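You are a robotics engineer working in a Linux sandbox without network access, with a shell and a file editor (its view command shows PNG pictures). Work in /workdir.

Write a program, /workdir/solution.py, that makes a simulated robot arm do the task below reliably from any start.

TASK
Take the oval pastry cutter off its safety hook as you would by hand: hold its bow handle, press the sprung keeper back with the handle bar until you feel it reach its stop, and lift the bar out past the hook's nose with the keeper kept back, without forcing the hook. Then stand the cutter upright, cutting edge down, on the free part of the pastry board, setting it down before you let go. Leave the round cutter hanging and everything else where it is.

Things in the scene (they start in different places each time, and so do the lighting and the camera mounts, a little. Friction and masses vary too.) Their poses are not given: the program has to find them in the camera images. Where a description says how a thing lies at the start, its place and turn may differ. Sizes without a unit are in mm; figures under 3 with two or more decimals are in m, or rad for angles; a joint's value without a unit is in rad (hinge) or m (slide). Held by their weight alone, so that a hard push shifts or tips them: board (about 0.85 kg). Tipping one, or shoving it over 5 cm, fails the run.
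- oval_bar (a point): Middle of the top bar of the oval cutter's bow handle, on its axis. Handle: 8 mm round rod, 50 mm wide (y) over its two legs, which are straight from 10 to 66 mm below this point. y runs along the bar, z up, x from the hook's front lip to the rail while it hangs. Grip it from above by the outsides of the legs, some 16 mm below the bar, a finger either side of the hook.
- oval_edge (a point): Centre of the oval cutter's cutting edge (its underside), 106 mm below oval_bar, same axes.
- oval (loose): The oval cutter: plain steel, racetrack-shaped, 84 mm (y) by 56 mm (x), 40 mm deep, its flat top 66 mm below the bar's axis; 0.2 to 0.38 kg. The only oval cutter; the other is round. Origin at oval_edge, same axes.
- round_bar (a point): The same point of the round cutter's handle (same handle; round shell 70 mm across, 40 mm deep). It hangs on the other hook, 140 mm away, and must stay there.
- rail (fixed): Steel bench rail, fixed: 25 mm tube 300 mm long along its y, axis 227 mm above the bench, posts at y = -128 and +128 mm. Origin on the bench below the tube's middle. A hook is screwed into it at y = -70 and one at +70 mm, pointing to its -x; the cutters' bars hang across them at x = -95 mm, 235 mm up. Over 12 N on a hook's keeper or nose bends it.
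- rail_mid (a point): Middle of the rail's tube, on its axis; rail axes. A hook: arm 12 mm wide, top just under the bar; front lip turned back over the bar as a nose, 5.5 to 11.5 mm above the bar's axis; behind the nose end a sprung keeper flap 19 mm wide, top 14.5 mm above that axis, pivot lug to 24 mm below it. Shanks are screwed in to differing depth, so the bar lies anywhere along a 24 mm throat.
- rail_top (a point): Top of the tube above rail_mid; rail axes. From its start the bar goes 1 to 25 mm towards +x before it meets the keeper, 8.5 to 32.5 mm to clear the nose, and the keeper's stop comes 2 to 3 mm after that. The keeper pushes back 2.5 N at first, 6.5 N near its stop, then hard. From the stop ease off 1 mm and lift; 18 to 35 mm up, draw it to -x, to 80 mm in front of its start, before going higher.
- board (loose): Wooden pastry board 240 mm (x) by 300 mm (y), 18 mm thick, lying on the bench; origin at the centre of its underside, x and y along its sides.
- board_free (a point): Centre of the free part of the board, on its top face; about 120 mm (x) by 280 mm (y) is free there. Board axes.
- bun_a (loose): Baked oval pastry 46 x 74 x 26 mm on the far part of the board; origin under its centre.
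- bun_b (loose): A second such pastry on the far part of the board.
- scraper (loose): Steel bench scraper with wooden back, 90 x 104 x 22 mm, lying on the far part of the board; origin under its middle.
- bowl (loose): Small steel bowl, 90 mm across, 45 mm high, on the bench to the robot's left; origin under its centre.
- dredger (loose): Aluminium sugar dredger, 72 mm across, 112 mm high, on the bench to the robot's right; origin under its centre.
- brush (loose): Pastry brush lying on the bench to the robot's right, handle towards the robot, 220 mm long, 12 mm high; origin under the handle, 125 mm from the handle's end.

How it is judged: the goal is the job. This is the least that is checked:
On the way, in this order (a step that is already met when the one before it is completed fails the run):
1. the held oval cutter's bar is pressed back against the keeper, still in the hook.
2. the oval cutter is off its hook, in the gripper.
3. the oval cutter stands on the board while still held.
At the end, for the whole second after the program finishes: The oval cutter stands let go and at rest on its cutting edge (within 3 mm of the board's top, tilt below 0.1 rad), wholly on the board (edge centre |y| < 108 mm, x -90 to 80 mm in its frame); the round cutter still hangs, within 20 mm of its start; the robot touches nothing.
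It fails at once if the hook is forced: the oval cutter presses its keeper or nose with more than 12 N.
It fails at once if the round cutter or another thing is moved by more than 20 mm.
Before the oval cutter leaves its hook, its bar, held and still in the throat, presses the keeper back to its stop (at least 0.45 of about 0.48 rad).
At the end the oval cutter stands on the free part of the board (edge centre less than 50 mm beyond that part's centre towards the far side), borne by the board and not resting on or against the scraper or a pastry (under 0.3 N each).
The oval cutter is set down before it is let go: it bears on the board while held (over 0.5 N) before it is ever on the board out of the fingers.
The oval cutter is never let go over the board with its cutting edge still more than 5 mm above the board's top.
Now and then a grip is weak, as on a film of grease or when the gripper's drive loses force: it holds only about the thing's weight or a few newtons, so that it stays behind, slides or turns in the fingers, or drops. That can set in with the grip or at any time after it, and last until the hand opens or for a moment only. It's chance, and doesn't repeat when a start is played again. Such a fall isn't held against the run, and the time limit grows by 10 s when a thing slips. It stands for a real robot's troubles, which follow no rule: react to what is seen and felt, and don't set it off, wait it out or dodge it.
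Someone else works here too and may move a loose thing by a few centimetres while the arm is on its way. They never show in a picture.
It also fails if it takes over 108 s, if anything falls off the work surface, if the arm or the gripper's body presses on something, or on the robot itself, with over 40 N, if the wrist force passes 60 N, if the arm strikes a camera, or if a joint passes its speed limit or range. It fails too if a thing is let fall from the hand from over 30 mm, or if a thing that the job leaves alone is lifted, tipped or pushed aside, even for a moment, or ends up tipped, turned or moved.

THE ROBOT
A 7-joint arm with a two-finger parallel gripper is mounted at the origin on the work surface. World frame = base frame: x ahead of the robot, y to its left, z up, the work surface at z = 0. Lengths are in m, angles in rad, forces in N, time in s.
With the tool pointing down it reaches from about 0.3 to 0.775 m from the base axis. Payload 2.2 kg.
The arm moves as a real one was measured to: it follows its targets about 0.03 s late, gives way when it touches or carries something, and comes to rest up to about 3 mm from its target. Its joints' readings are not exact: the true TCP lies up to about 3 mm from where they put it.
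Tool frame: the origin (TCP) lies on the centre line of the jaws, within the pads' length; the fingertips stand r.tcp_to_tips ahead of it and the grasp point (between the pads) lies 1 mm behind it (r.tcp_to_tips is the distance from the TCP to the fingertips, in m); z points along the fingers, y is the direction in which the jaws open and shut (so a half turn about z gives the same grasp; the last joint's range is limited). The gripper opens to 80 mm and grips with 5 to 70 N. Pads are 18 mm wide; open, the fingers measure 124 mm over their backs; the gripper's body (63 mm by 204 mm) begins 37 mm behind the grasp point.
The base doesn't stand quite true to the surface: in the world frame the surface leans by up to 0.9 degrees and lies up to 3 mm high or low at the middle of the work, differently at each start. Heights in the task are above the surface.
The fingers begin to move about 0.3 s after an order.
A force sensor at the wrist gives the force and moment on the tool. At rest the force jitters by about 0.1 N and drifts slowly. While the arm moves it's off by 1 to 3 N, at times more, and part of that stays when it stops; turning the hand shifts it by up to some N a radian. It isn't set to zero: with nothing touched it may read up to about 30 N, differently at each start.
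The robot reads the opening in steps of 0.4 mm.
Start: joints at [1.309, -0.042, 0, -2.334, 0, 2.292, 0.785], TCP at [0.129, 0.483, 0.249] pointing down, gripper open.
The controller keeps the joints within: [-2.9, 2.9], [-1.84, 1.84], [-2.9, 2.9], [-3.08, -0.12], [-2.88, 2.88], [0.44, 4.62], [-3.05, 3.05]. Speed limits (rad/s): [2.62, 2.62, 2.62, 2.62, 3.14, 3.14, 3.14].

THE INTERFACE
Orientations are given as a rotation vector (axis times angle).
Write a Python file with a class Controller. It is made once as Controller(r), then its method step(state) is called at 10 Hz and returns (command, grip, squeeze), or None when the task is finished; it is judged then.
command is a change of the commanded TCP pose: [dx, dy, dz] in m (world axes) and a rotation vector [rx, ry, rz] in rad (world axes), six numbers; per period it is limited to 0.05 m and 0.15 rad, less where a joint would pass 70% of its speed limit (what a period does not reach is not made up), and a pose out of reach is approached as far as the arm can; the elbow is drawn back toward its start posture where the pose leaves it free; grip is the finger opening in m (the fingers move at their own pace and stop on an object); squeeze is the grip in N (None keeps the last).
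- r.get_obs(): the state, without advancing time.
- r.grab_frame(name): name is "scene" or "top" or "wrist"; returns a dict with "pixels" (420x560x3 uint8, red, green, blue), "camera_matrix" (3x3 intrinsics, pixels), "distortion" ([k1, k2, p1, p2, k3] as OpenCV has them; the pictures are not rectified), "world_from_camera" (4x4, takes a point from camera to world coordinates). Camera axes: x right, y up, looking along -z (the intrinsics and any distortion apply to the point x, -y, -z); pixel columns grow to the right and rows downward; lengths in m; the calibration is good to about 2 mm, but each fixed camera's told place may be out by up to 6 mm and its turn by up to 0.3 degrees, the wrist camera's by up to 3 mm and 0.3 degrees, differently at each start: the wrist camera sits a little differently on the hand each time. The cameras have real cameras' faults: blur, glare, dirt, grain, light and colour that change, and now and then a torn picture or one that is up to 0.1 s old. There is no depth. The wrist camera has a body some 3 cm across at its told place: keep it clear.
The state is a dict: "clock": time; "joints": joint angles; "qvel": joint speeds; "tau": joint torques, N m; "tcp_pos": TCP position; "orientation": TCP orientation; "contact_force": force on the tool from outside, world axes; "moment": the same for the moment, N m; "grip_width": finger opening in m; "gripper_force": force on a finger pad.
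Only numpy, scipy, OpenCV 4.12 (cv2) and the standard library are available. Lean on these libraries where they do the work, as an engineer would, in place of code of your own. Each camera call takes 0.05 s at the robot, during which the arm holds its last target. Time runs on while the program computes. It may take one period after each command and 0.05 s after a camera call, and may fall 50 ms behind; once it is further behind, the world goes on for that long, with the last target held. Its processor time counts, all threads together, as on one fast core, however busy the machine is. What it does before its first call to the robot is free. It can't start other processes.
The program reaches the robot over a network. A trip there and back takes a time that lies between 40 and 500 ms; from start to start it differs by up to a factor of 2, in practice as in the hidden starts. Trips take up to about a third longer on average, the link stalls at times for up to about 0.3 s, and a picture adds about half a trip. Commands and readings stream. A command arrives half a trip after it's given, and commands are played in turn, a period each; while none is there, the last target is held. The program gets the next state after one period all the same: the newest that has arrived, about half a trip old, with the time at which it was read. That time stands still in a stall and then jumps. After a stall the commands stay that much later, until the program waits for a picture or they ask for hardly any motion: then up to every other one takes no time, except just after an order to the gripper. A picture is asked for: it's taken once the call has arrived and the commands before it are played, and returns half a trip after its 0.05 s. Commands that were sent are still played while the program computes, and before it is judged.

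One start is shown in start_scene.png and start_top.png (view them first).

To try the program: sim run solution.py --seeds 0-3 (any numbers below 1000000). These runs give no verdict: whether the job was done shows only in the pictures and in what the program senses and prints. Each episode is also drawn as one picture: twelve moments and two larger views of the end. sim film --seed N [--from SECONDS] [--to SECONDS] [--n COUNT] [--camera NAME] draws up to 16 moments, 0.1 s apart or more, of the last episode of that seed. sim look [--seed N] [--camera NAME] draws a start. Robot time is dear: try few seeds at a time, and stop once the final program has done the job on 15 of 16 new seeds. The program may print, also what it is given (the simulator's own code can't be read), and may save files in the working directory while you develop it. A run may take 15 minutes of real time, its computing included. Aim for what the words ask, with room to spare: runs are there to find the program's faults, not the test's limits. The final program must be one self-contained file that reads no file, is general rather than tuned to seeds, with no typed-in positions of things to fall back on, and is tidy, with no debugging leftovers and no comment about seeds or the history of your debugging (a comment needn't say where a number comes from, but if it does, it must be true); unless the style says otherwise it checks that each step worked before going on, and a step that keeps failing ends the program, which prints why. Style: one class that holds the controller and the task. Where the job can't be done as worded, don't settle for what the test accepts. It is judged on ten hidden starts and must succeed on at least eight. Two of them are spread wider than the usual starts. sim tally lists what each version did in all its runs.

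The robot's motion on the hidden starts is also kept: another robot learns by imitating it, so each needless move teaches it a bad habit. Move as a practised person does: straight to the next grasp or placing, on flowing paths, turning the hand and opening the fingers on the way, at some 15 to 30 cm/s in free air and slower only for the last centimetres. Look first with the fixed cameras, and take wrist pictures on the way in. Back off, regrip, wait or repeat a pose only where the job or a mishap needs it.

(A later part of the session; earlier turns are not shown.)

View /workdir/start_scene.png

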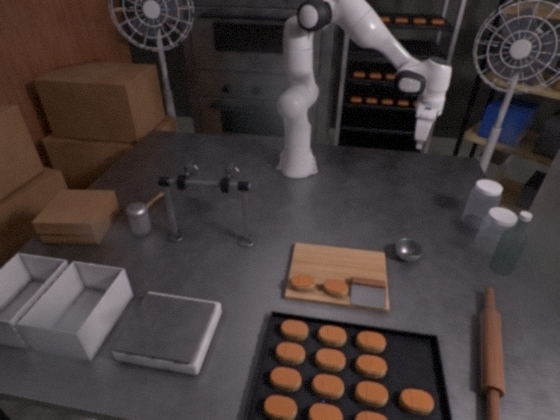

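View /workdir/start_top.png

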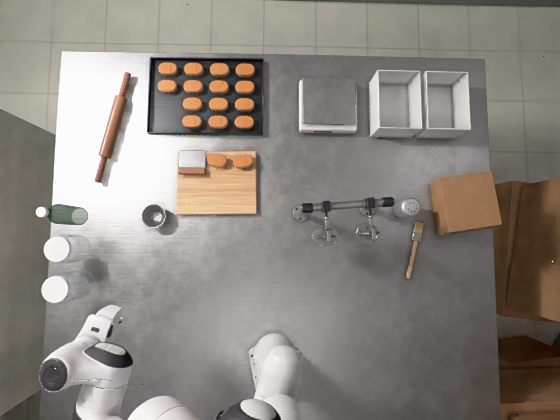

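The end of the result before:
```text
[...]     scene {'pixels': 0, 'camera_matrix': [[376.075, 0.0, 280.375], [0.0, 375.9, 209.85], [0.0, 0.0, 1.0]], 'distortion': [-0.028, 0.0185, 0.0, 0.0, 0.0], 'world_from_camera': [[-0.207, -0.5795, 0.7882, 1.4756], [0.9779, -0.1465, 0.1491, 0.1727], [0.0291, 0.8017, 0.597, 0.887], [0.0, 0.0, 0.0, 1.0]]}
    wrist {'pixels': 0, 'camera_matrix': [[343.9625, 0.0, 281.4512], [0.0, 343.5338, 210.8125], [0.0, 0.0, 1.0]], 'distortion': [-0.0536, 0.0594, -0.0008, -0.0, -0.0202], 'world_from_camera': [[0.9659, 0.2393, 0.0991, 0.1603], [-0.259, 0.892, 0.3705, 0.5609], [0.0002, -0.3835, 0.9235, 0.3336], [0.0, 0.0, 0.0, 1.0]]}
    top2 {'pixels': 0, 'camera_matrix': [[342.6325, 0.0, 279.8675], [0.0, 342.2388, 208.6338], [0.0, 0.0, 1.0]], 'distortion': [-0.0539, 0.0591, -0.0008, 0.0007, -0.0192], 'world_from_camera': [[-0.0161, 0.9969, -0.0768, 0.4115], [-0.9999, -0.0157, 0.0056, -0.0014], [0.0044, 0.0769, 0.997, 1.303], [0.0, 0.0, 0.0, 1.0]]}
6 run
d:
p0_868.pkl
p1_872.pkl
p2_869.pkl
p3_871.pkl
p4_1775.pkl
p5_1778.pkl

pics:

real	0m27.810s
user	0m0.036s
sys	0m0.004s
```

```bash
cd /workdir; cat > v.py <<'E'
import pickle,glob,cv2,numpy as np
fs=sorted(glob.glob('d/p*.pkl'))
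T=[];S=[];W=[];A=[]
for f in fs:
    o,fr=pickle.load(open(f,'rb'))
    T.append(cv2.resize(fr['top']['pixels'][150:290,270:450,::-1],None,fx=3.5,fy=3.5,interpolation=cv2.INTER_CUBIC))
    S.append(cv2.resize(fr['scene']['pixels'][130:270,110:290,::-1],None,fx=3.5,fy=3.5,interpolation=cv2.INTER_CUBIC))
    A.append(fr['top']['pixels'][...,::-1]);W.append(fr['wrist']['pixels'][...,::-1])
g=lambda L:np.vstack([np.hstack(L[:3]),np.hstack(L[3:6])])
cv2.imwrite('pics/T.png',g(T));cv2.imwrite('pics/S.png',g(S));cv2.imwrite('pics/A.png',g(A));cv2.imwrite('pics/W.png',W[0])
E
python3 v.py
```

View /workdir/pics/T.png

View /workdir/pics/S.png

View /workdir/pics/A.png

View /workdir/pics/W.png

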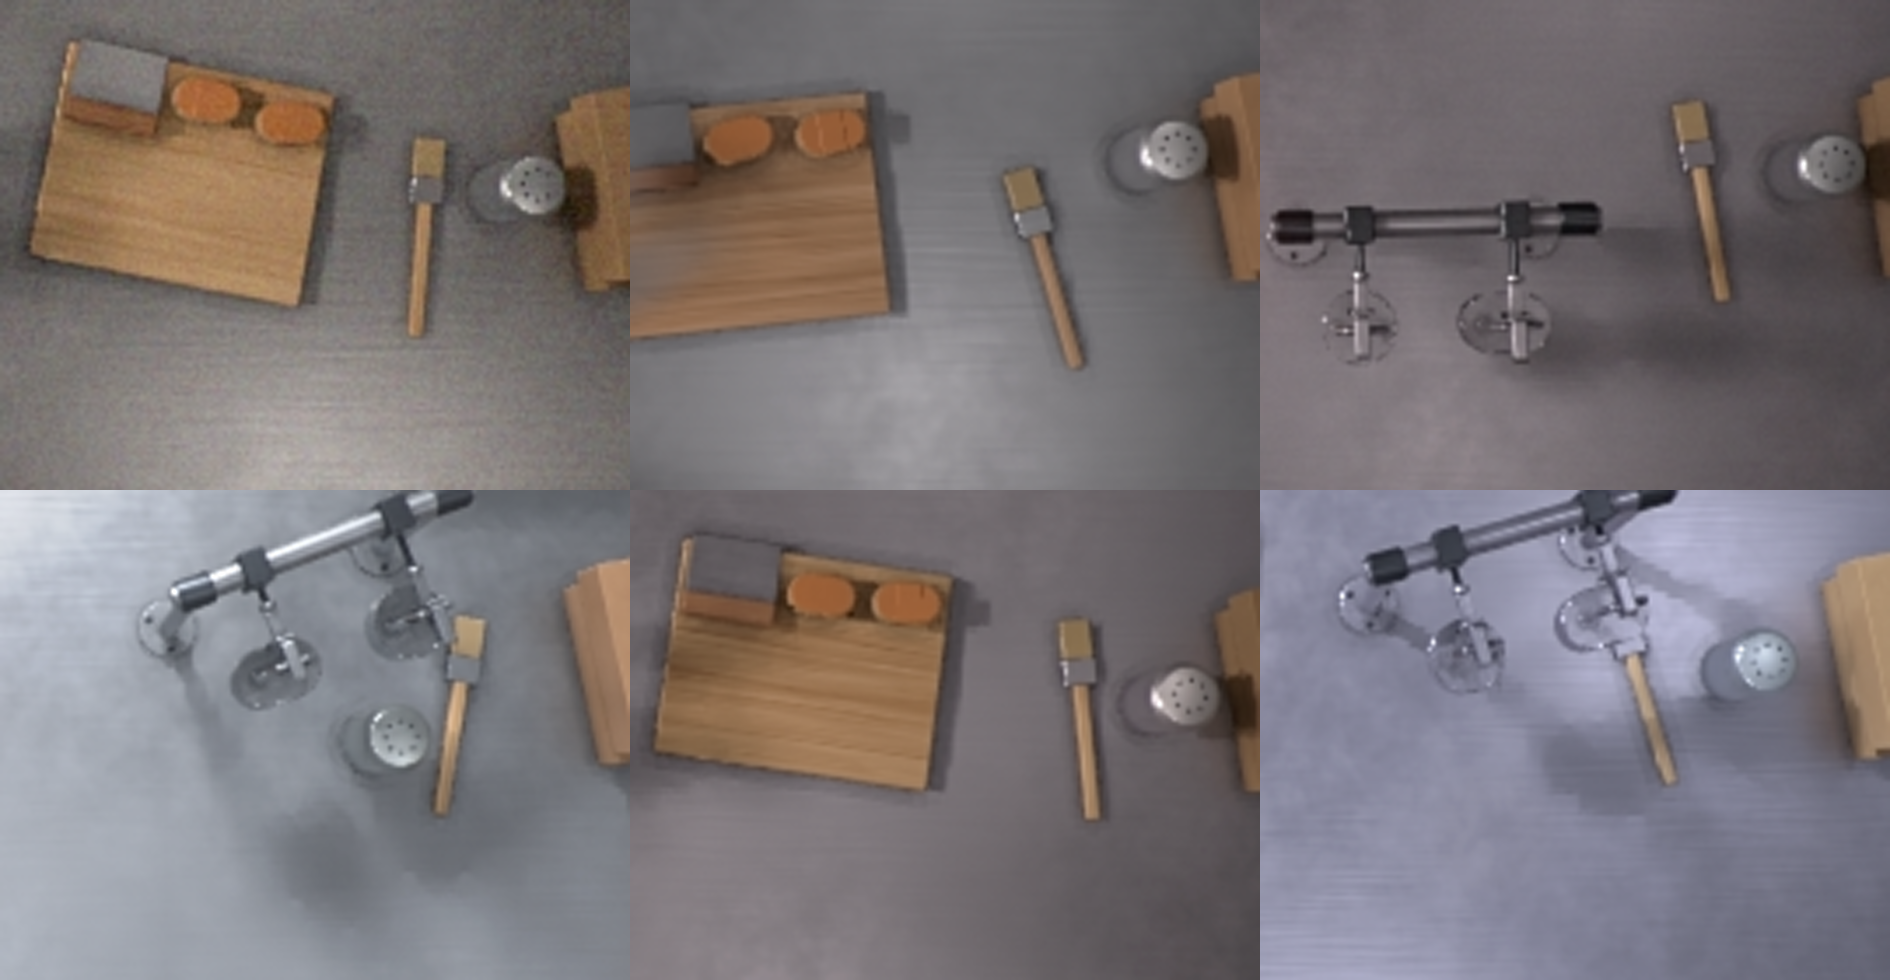

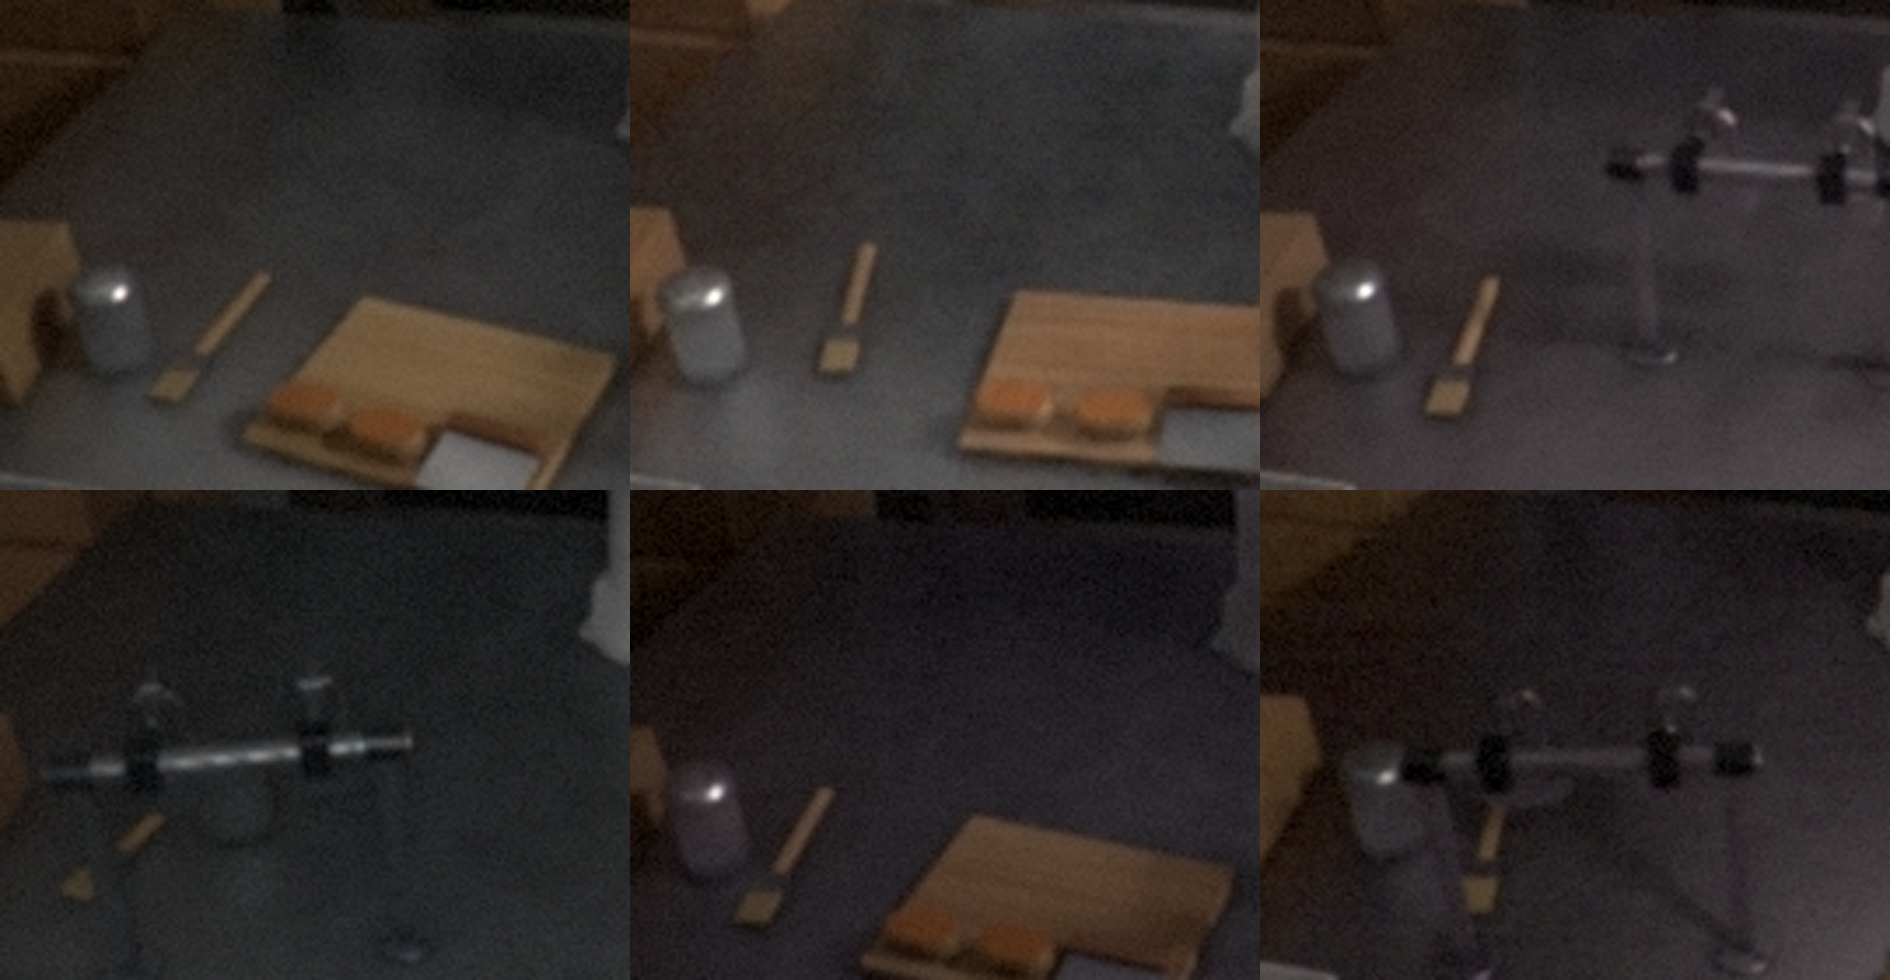

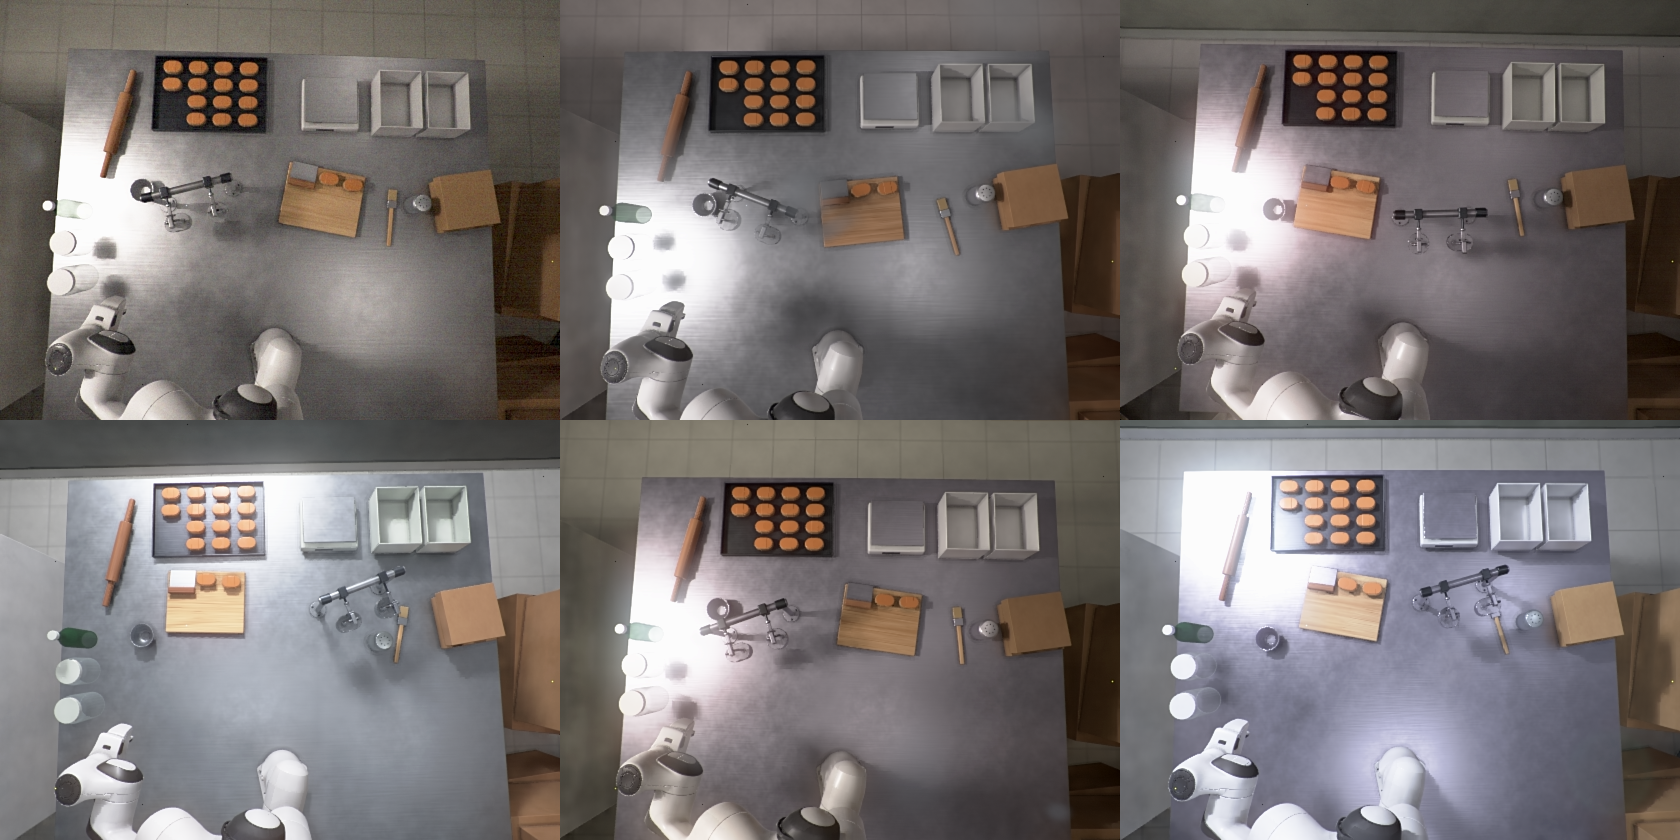

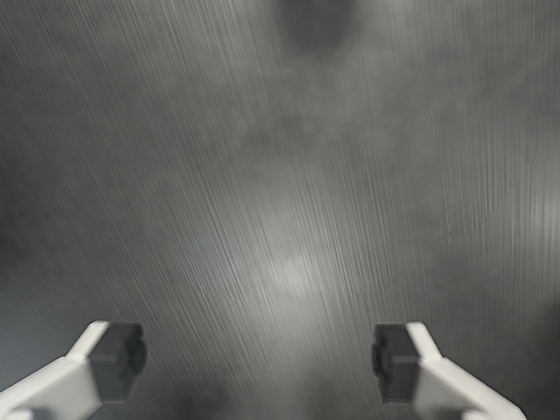

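```bash
cd /workdir; cat > lib.py <<'E'
import numpy as np, cv2
from scipy.spatial.transform import Rotation as Rot
def project(f,P):
    T=np.asarray(f['world_from_camera']); P=np.asarray(P,float)
    c=(P.reshape(-1,3)-T[:3,3])@T[:3,:3]*[1,-1,-1]
    x,y=c[:,0]/c[:,2],c[:,1]/c[:,2]
    k1,k2,p1,p2,k3=f['distortion']; r2=x*x+y*y; r2=np.minimum(r2,1.5)
    g=1+r2*(k1+r2*(k2+r2*k3)); K=np.asarray(f['camera_matrix'])
    u=x*g+2*p1*x*y+p2*(r2+2*x*x); v=y*g+p1*(r2+2*y*y)+2*p2*x*y
    return np.stack([K[0,0]*u+K[0,2],K[1,1]*v+K[1,2]],-1).reshape(P.shape[:-1]+(2,))
def plane(f,o,yaw,xs,ys):
    X,Y=np.meshgrid(xs,ys,indexing='ij'); c,s=np.cos(yaw),np.sin(yaw)
    P=np.stack([o[0]+c*X-s*Y,o[1]+s*X+c*Y,o[2]+0*X],-1)
    uv=project(f,P).astype(np.float32)
    return cv2.remap(f['pixels'],uv[...,0],uv[...,1],cv2.INTER_CUBIC)
def find_rail(f):
    res=.003; xs=np.arange(.2,.95,res); ys=np.arange(-.65,.65,res)
    g=np.log(cv2.cvtColor(plane(f,(0,0,.235),0,xs,ys),cv2.COLOR_RGB2GRAY).astype(np.float32)+10)
    g=cv2.GaussianBlur(g,(0,0),1.3)
    def sh(a,d): 
        return cv2.warpAffine(a,np.array([[1,0,-d[1]/res],[0,1,-d[0]/res]]),a.shape[::-1],borderMode=cv2.BORDER_REPLICATE)
    best=[]
    for yaw in np.radians(np.arange(-50,51,2)):
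        ex=np.array([np.cos(yaw),np.sin(yaw)]);ey=np.array([-ex[1],ex[0]])
        side=np.minimum(sh(g,.028*ex),sh(g,-.028*ex))
        blob=np.clip(.5*(sh(g,.028*ex)+sh(g,-.028*ex))-g,-1,.7)
        sc=[]
        for s in (-1,1):
            gap=sh(g,s*.099*ey)
            sc+= [sh(blob,s*.07*ey),sh(blob,s*.13*ey),np.clip(gap-sh(g,s*.07*ey),-1,.5),np.clip(gap-sh(g,s*.13*ey),-1,.5),np.clip(sh(g,s*.04*ey)-sh(g,s*.07*ey),-1,.5)]
        sc=np.array(sc); S=sc.mean(0)+sc.min(0)*.5
        i,j=np.unravel_index(S.argmax(),S.shape); best.append((S[i,j],xs[i],ys[j],yaw))
    return max(best)
E
cat > v.py <<'E'
import pickle,glob,time
from lib import *
L=[]
for f in sorted(glob.glob('d/p*.pkl')):
    o,fr=pickle.load(open(f,'rb')); t=time.time()
    b=find_rail(fr['top']);print(np.round(b,3),time.time()-t)
    im=plane(fr['top'],(b[1],b[2],.235),b[3],np.arange(.05,-.17,-.0006),np.arange(.18,-.18,-.0006))[...,::-1].copy()
    for y in(-.07,.07,-.15,.15):cv2.circle(im,(int((.18-y)/.0006),int(.05/.0006)),2,(0,0,255),-1)
    L.append(im)
cv2.imwrite('pics/T.png',np.vstack([np.hstack(L[:3]),np.hstack(L[3:6])]))
E
python3 v.py
```

View /workdir/pics/T.png

```text
[0.83  0.572 0.286 0.209] 1.210819959640503
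[ 0.713  0.866  0.16  -0.593] 0.8571121692657471
[ 0.813  0.473 -0.119  0.07 ] 0.856635332107544
[ 0.65   0.635 -0.266  0.349] 0.9138000011444092
[0.771 0.875 0.145 0.873] 0.8926854133605957
[ 0.766  0.644 -0.215  0.279] 0.6423451900482178
```

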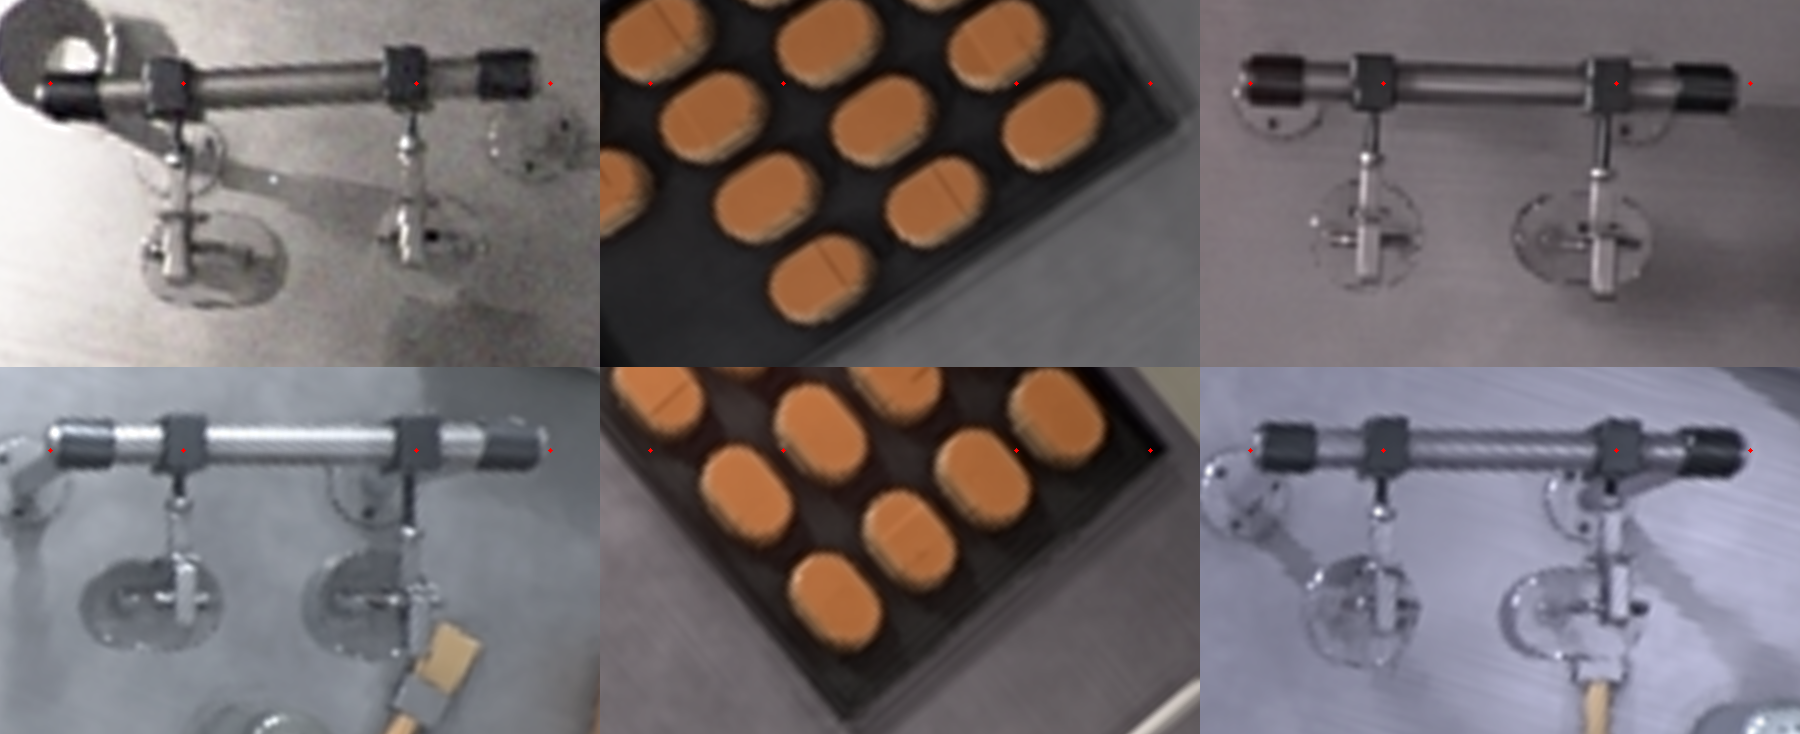

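```bash
cd /workdir; python3 - <<'E'
s=open('lib.py').read()
s=s.replace("g=np.log(cv2.cvtColor(plane(f,(0,0,.235),0,xs,ys),cv2.COLOR_RGB2GRAY).astype(np.float32)+10)","g=np.log(plane(f,(0,0,.235),0,xs,ys)[...,2].astype(np.float32)+10)").replace("np.arange(.2,.95,res)","np.arange(.3,.78,res)")
open('lib.py','w').write(s)
E
cat lib.py > probe2.py; cat >> probe2.py <<'E'
import pickle,os
class Controller:
    def __init__(s,r):
        s.r=r; s.st=r.get_obs(); s.p=s.st['tcp_pos'].copy(); s.R=Rot.from_rotvec(s.st['orientation']); s.g=s.task()
    def step(s,st):
        s.st=st; return next(s.g,None)
    def move(s,p,yaw,v=.25):
        R=Rot.from_euler('xz',[np.pi,yaw]); d=np.array(p)-s.p; w=(R*s.R.inv()).as_rotvec()
        n=int(max(np.linalg.norm(d)/v,np.linalg.norm(w)/.8,.4)*15)+1
        u=np.diff(.5-.5*np.cos(np.linspace(0,np.pi,n+1)))
        for k in u: yield np.r_[d*k,w*k],.08,20
        s.p=np.array(p);s.R=R
        for k in range(3): yield np.zeros(6),.08,20
    def task(s):
        fr={n:s.r.grab_frame(n) for n in ('top','scene','wrist')}
        _,x,y,yaw=find_rail(fr['top']); Rz=Rot.from_euler('z',yaw); W=lambda *p:np.array([x,y,0])+Rz.apply(p)
        out=[]
        yield from s.move(s.p+[0.03,0,.1],1.2)
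        for p in [(-.16,0,.38),(-.095,0,.38),(-.14,0,.31),(-.095,.07,.33),(-.095,.07,.28),(-.14,.07,.28),(-.14,-.07,.28),(-.095,-.07,.28),(-.095,-.07,.33)]:
            yield from s.move(W(*p),yaw)
            f=s.r.grab_frame('wrist'); out.append((p,f,s.r.get_obs())); print(np.round((s.r.get_obs()['tcp_pos']-s.p)*1e3,1),s.st['contact_force'].round(1))
        pickle.dump((fr,(x,y,yaw),out),open('d/w_%d_%d.pkl'%(x*1000,y*1000),'wb'))
E
sim run probe2.py --seeds 0-3; ls d pics
```

```text
seed 0: ran (17.77 s, 0.28 s of it while the program computed)
  peaks (forces smoothed over 0.04 s; joint_speed as a share of its limit): {'wrist_N': 2.1, 'joint_speed': 0.31}
  printed:
    [ 0.1  0.1 -0.2] [ 4.5  1.  -7.7]
    [ 0.9  0.3 -0.7] [ 4.4  1.  -7.7]
    [ 0.7  0.8 -0.2] [ 4.9  1.4 -7.7]
    [ 1.1  1.1 -0.5] [ 4.5  0.9 -7.5]
    [ 0.3  0.7 -0.6] [ 4.9  0.9 -7.4]
    [ 0.1  1.2 -0.1] [ 4.7  0.7 -7.8]
    [-0.7  0.4  0.2] [ 4.6  1.2 -7.9]
    [ 0.1  0.6 -0.2] [ 4.   0.8 -8. ]
    [0.4 0.7 0. ] [ 4.8  0.9 -8. ]
seed 1: ran (21.07 s, 0.28 s of it while the program computed)
  peaks (forces smoothed over 0.04 s; joint_speed as a share of its limit): {'wrist_N': 1.92, 'joint_speed': 0.31}
  printed:
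    [ 0.1  0.7 -0.6] [-1.  -4.7 -1.5]
    [ 0.7  0.6 -1. ] [-0.2 -4.2 -1.9]
    [ 0.6  0.5 -0.5] [-0.9 -4.8 -2.4]
    [ 0.8  0.9 -0.4] [-0.4 -4.1 -1.7]
    [ 0.1  0.9 -0.6] [-0.9 -4.6 -1.7]
    [-0.   1.1  0.2] [-1.4 -4.4 -1.9]
    [ 0.6  0.  -0.7] [-0.9 -5.6 -2.1]
    [ 0.1  0.9 -0.4] [-0.9 -4.6 -1.7]
    [ 0.4  0.7 -0.1] [-1.1 -4.9 -2.3]
seed 2: ran (16.4 s, 0.28 s of it while the program computed)
  peaks (forces smoothed over 0.04 s; joint_speed as a share of its limit): {'wrist_N': 1.93, 'joint_speed': 0.25}
  printed:
    [-0.   0.1 -0.2] [-1.  -1.8 -6.5]
    [ 0.8  0.5 -0.5] [-0.5 -2.2 -6.6]
    [ 0.4  0.9 -0.4] [-0.6 -2.2 -6.3]
    [ 1.   0.8 -0.4] [-0.8 -2.1 -6.7]
    [ 0.3  0.2 -0.5] [-0.6 -2.1 -6.4]
    [ 0.2  0.3 -0. ] [-0.7 -1.8 -6.5]
    [ 0.2  0.6 -0. ] [-0.6 -1.9 -6.6]
    [ 0.6  0.4 -0.6] [-0.9 -2.2 -6.6]
    [ 0.3  0.7 -0. ] [-0.7 -2.2 -6.8]
seed 3: ran (19.61 s, 0.28 s of it while the program computed)
  peaks (forces smoothed over 0.04 s; joint_speed as a share of its limit): {'wrist_N': 1.96, 'joint_speed': 0.24}
  printed:
    [-0.7  0.5  0.2] [ 2.1 -0.7 -0. ]
    [-0.2  0.7  0.1] [ 2.8 -0.9  0.4]
    [ 0.   0.5 -0.2] [ 1.8 -1.  -0.9]
    [-0.   0.7 -0.1] [ 2.5 -0.6  0.1]
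    [-0.3  0.7 -0.4] [ 2.3 -0.7 -0.3]
    [-0.   1.6 -0.1] [ 2.2 -0.7 -0. ]
    [-0.2  0.6  0.2] [ 2.2 -1.6 -0. ]
    [-0.   0.7 -0.3] [ 1.7 -0.6 -0.6]
    [ 0.1  0.5 -0. ] [ 2.5 -0.5  0.3]
seed 0 drawn, picture: /workdir/pics/film_10_0.png
seed 1 drawn, picture: /workdir/pics/film_10_1.png
seed 2 drawn, picture: /workdir/pics/film_10_2.png
seed 3 drawn, picture: /workdir/pics/film_10_3.png
4 run
d:
p0_868.pkl
p1_872.pkl
p2_869.pkl
p3_871.pkl
p4_1775.pkl
p5_1778.pkl
w_474_-121.pkl
w_543_265.pkl
w_570_286.pkl
w_636_-268.pkl

pics:
A.png
S.png
T.png
W.png
film_10_0.png
film_10_1.png
film_10_2.png
film_10_3.png
```

```bash
cd /workdir; cat > v.py <<'E'
import pickle,glob,time
from lib import *
for k,f in enumerate(sorted(glob.glob('d/w_*.pkl'))):
    fr,b,out=pickle.load(open(f,'rb'))
    L=[o[1]['pixels'][...,::-1] for o in out]
    cv2.imwrite('pics/W%d.png'%k,np.vstack([np.hstack(L[i:i+3]) for i in (0,3,6)]))
E
python3 v.py
```

View /workdir/pics/W0.png

View /workdir/pics/W2.png

View /workdir/pics/W3.png

View /workdir/pics/film_10_0.png

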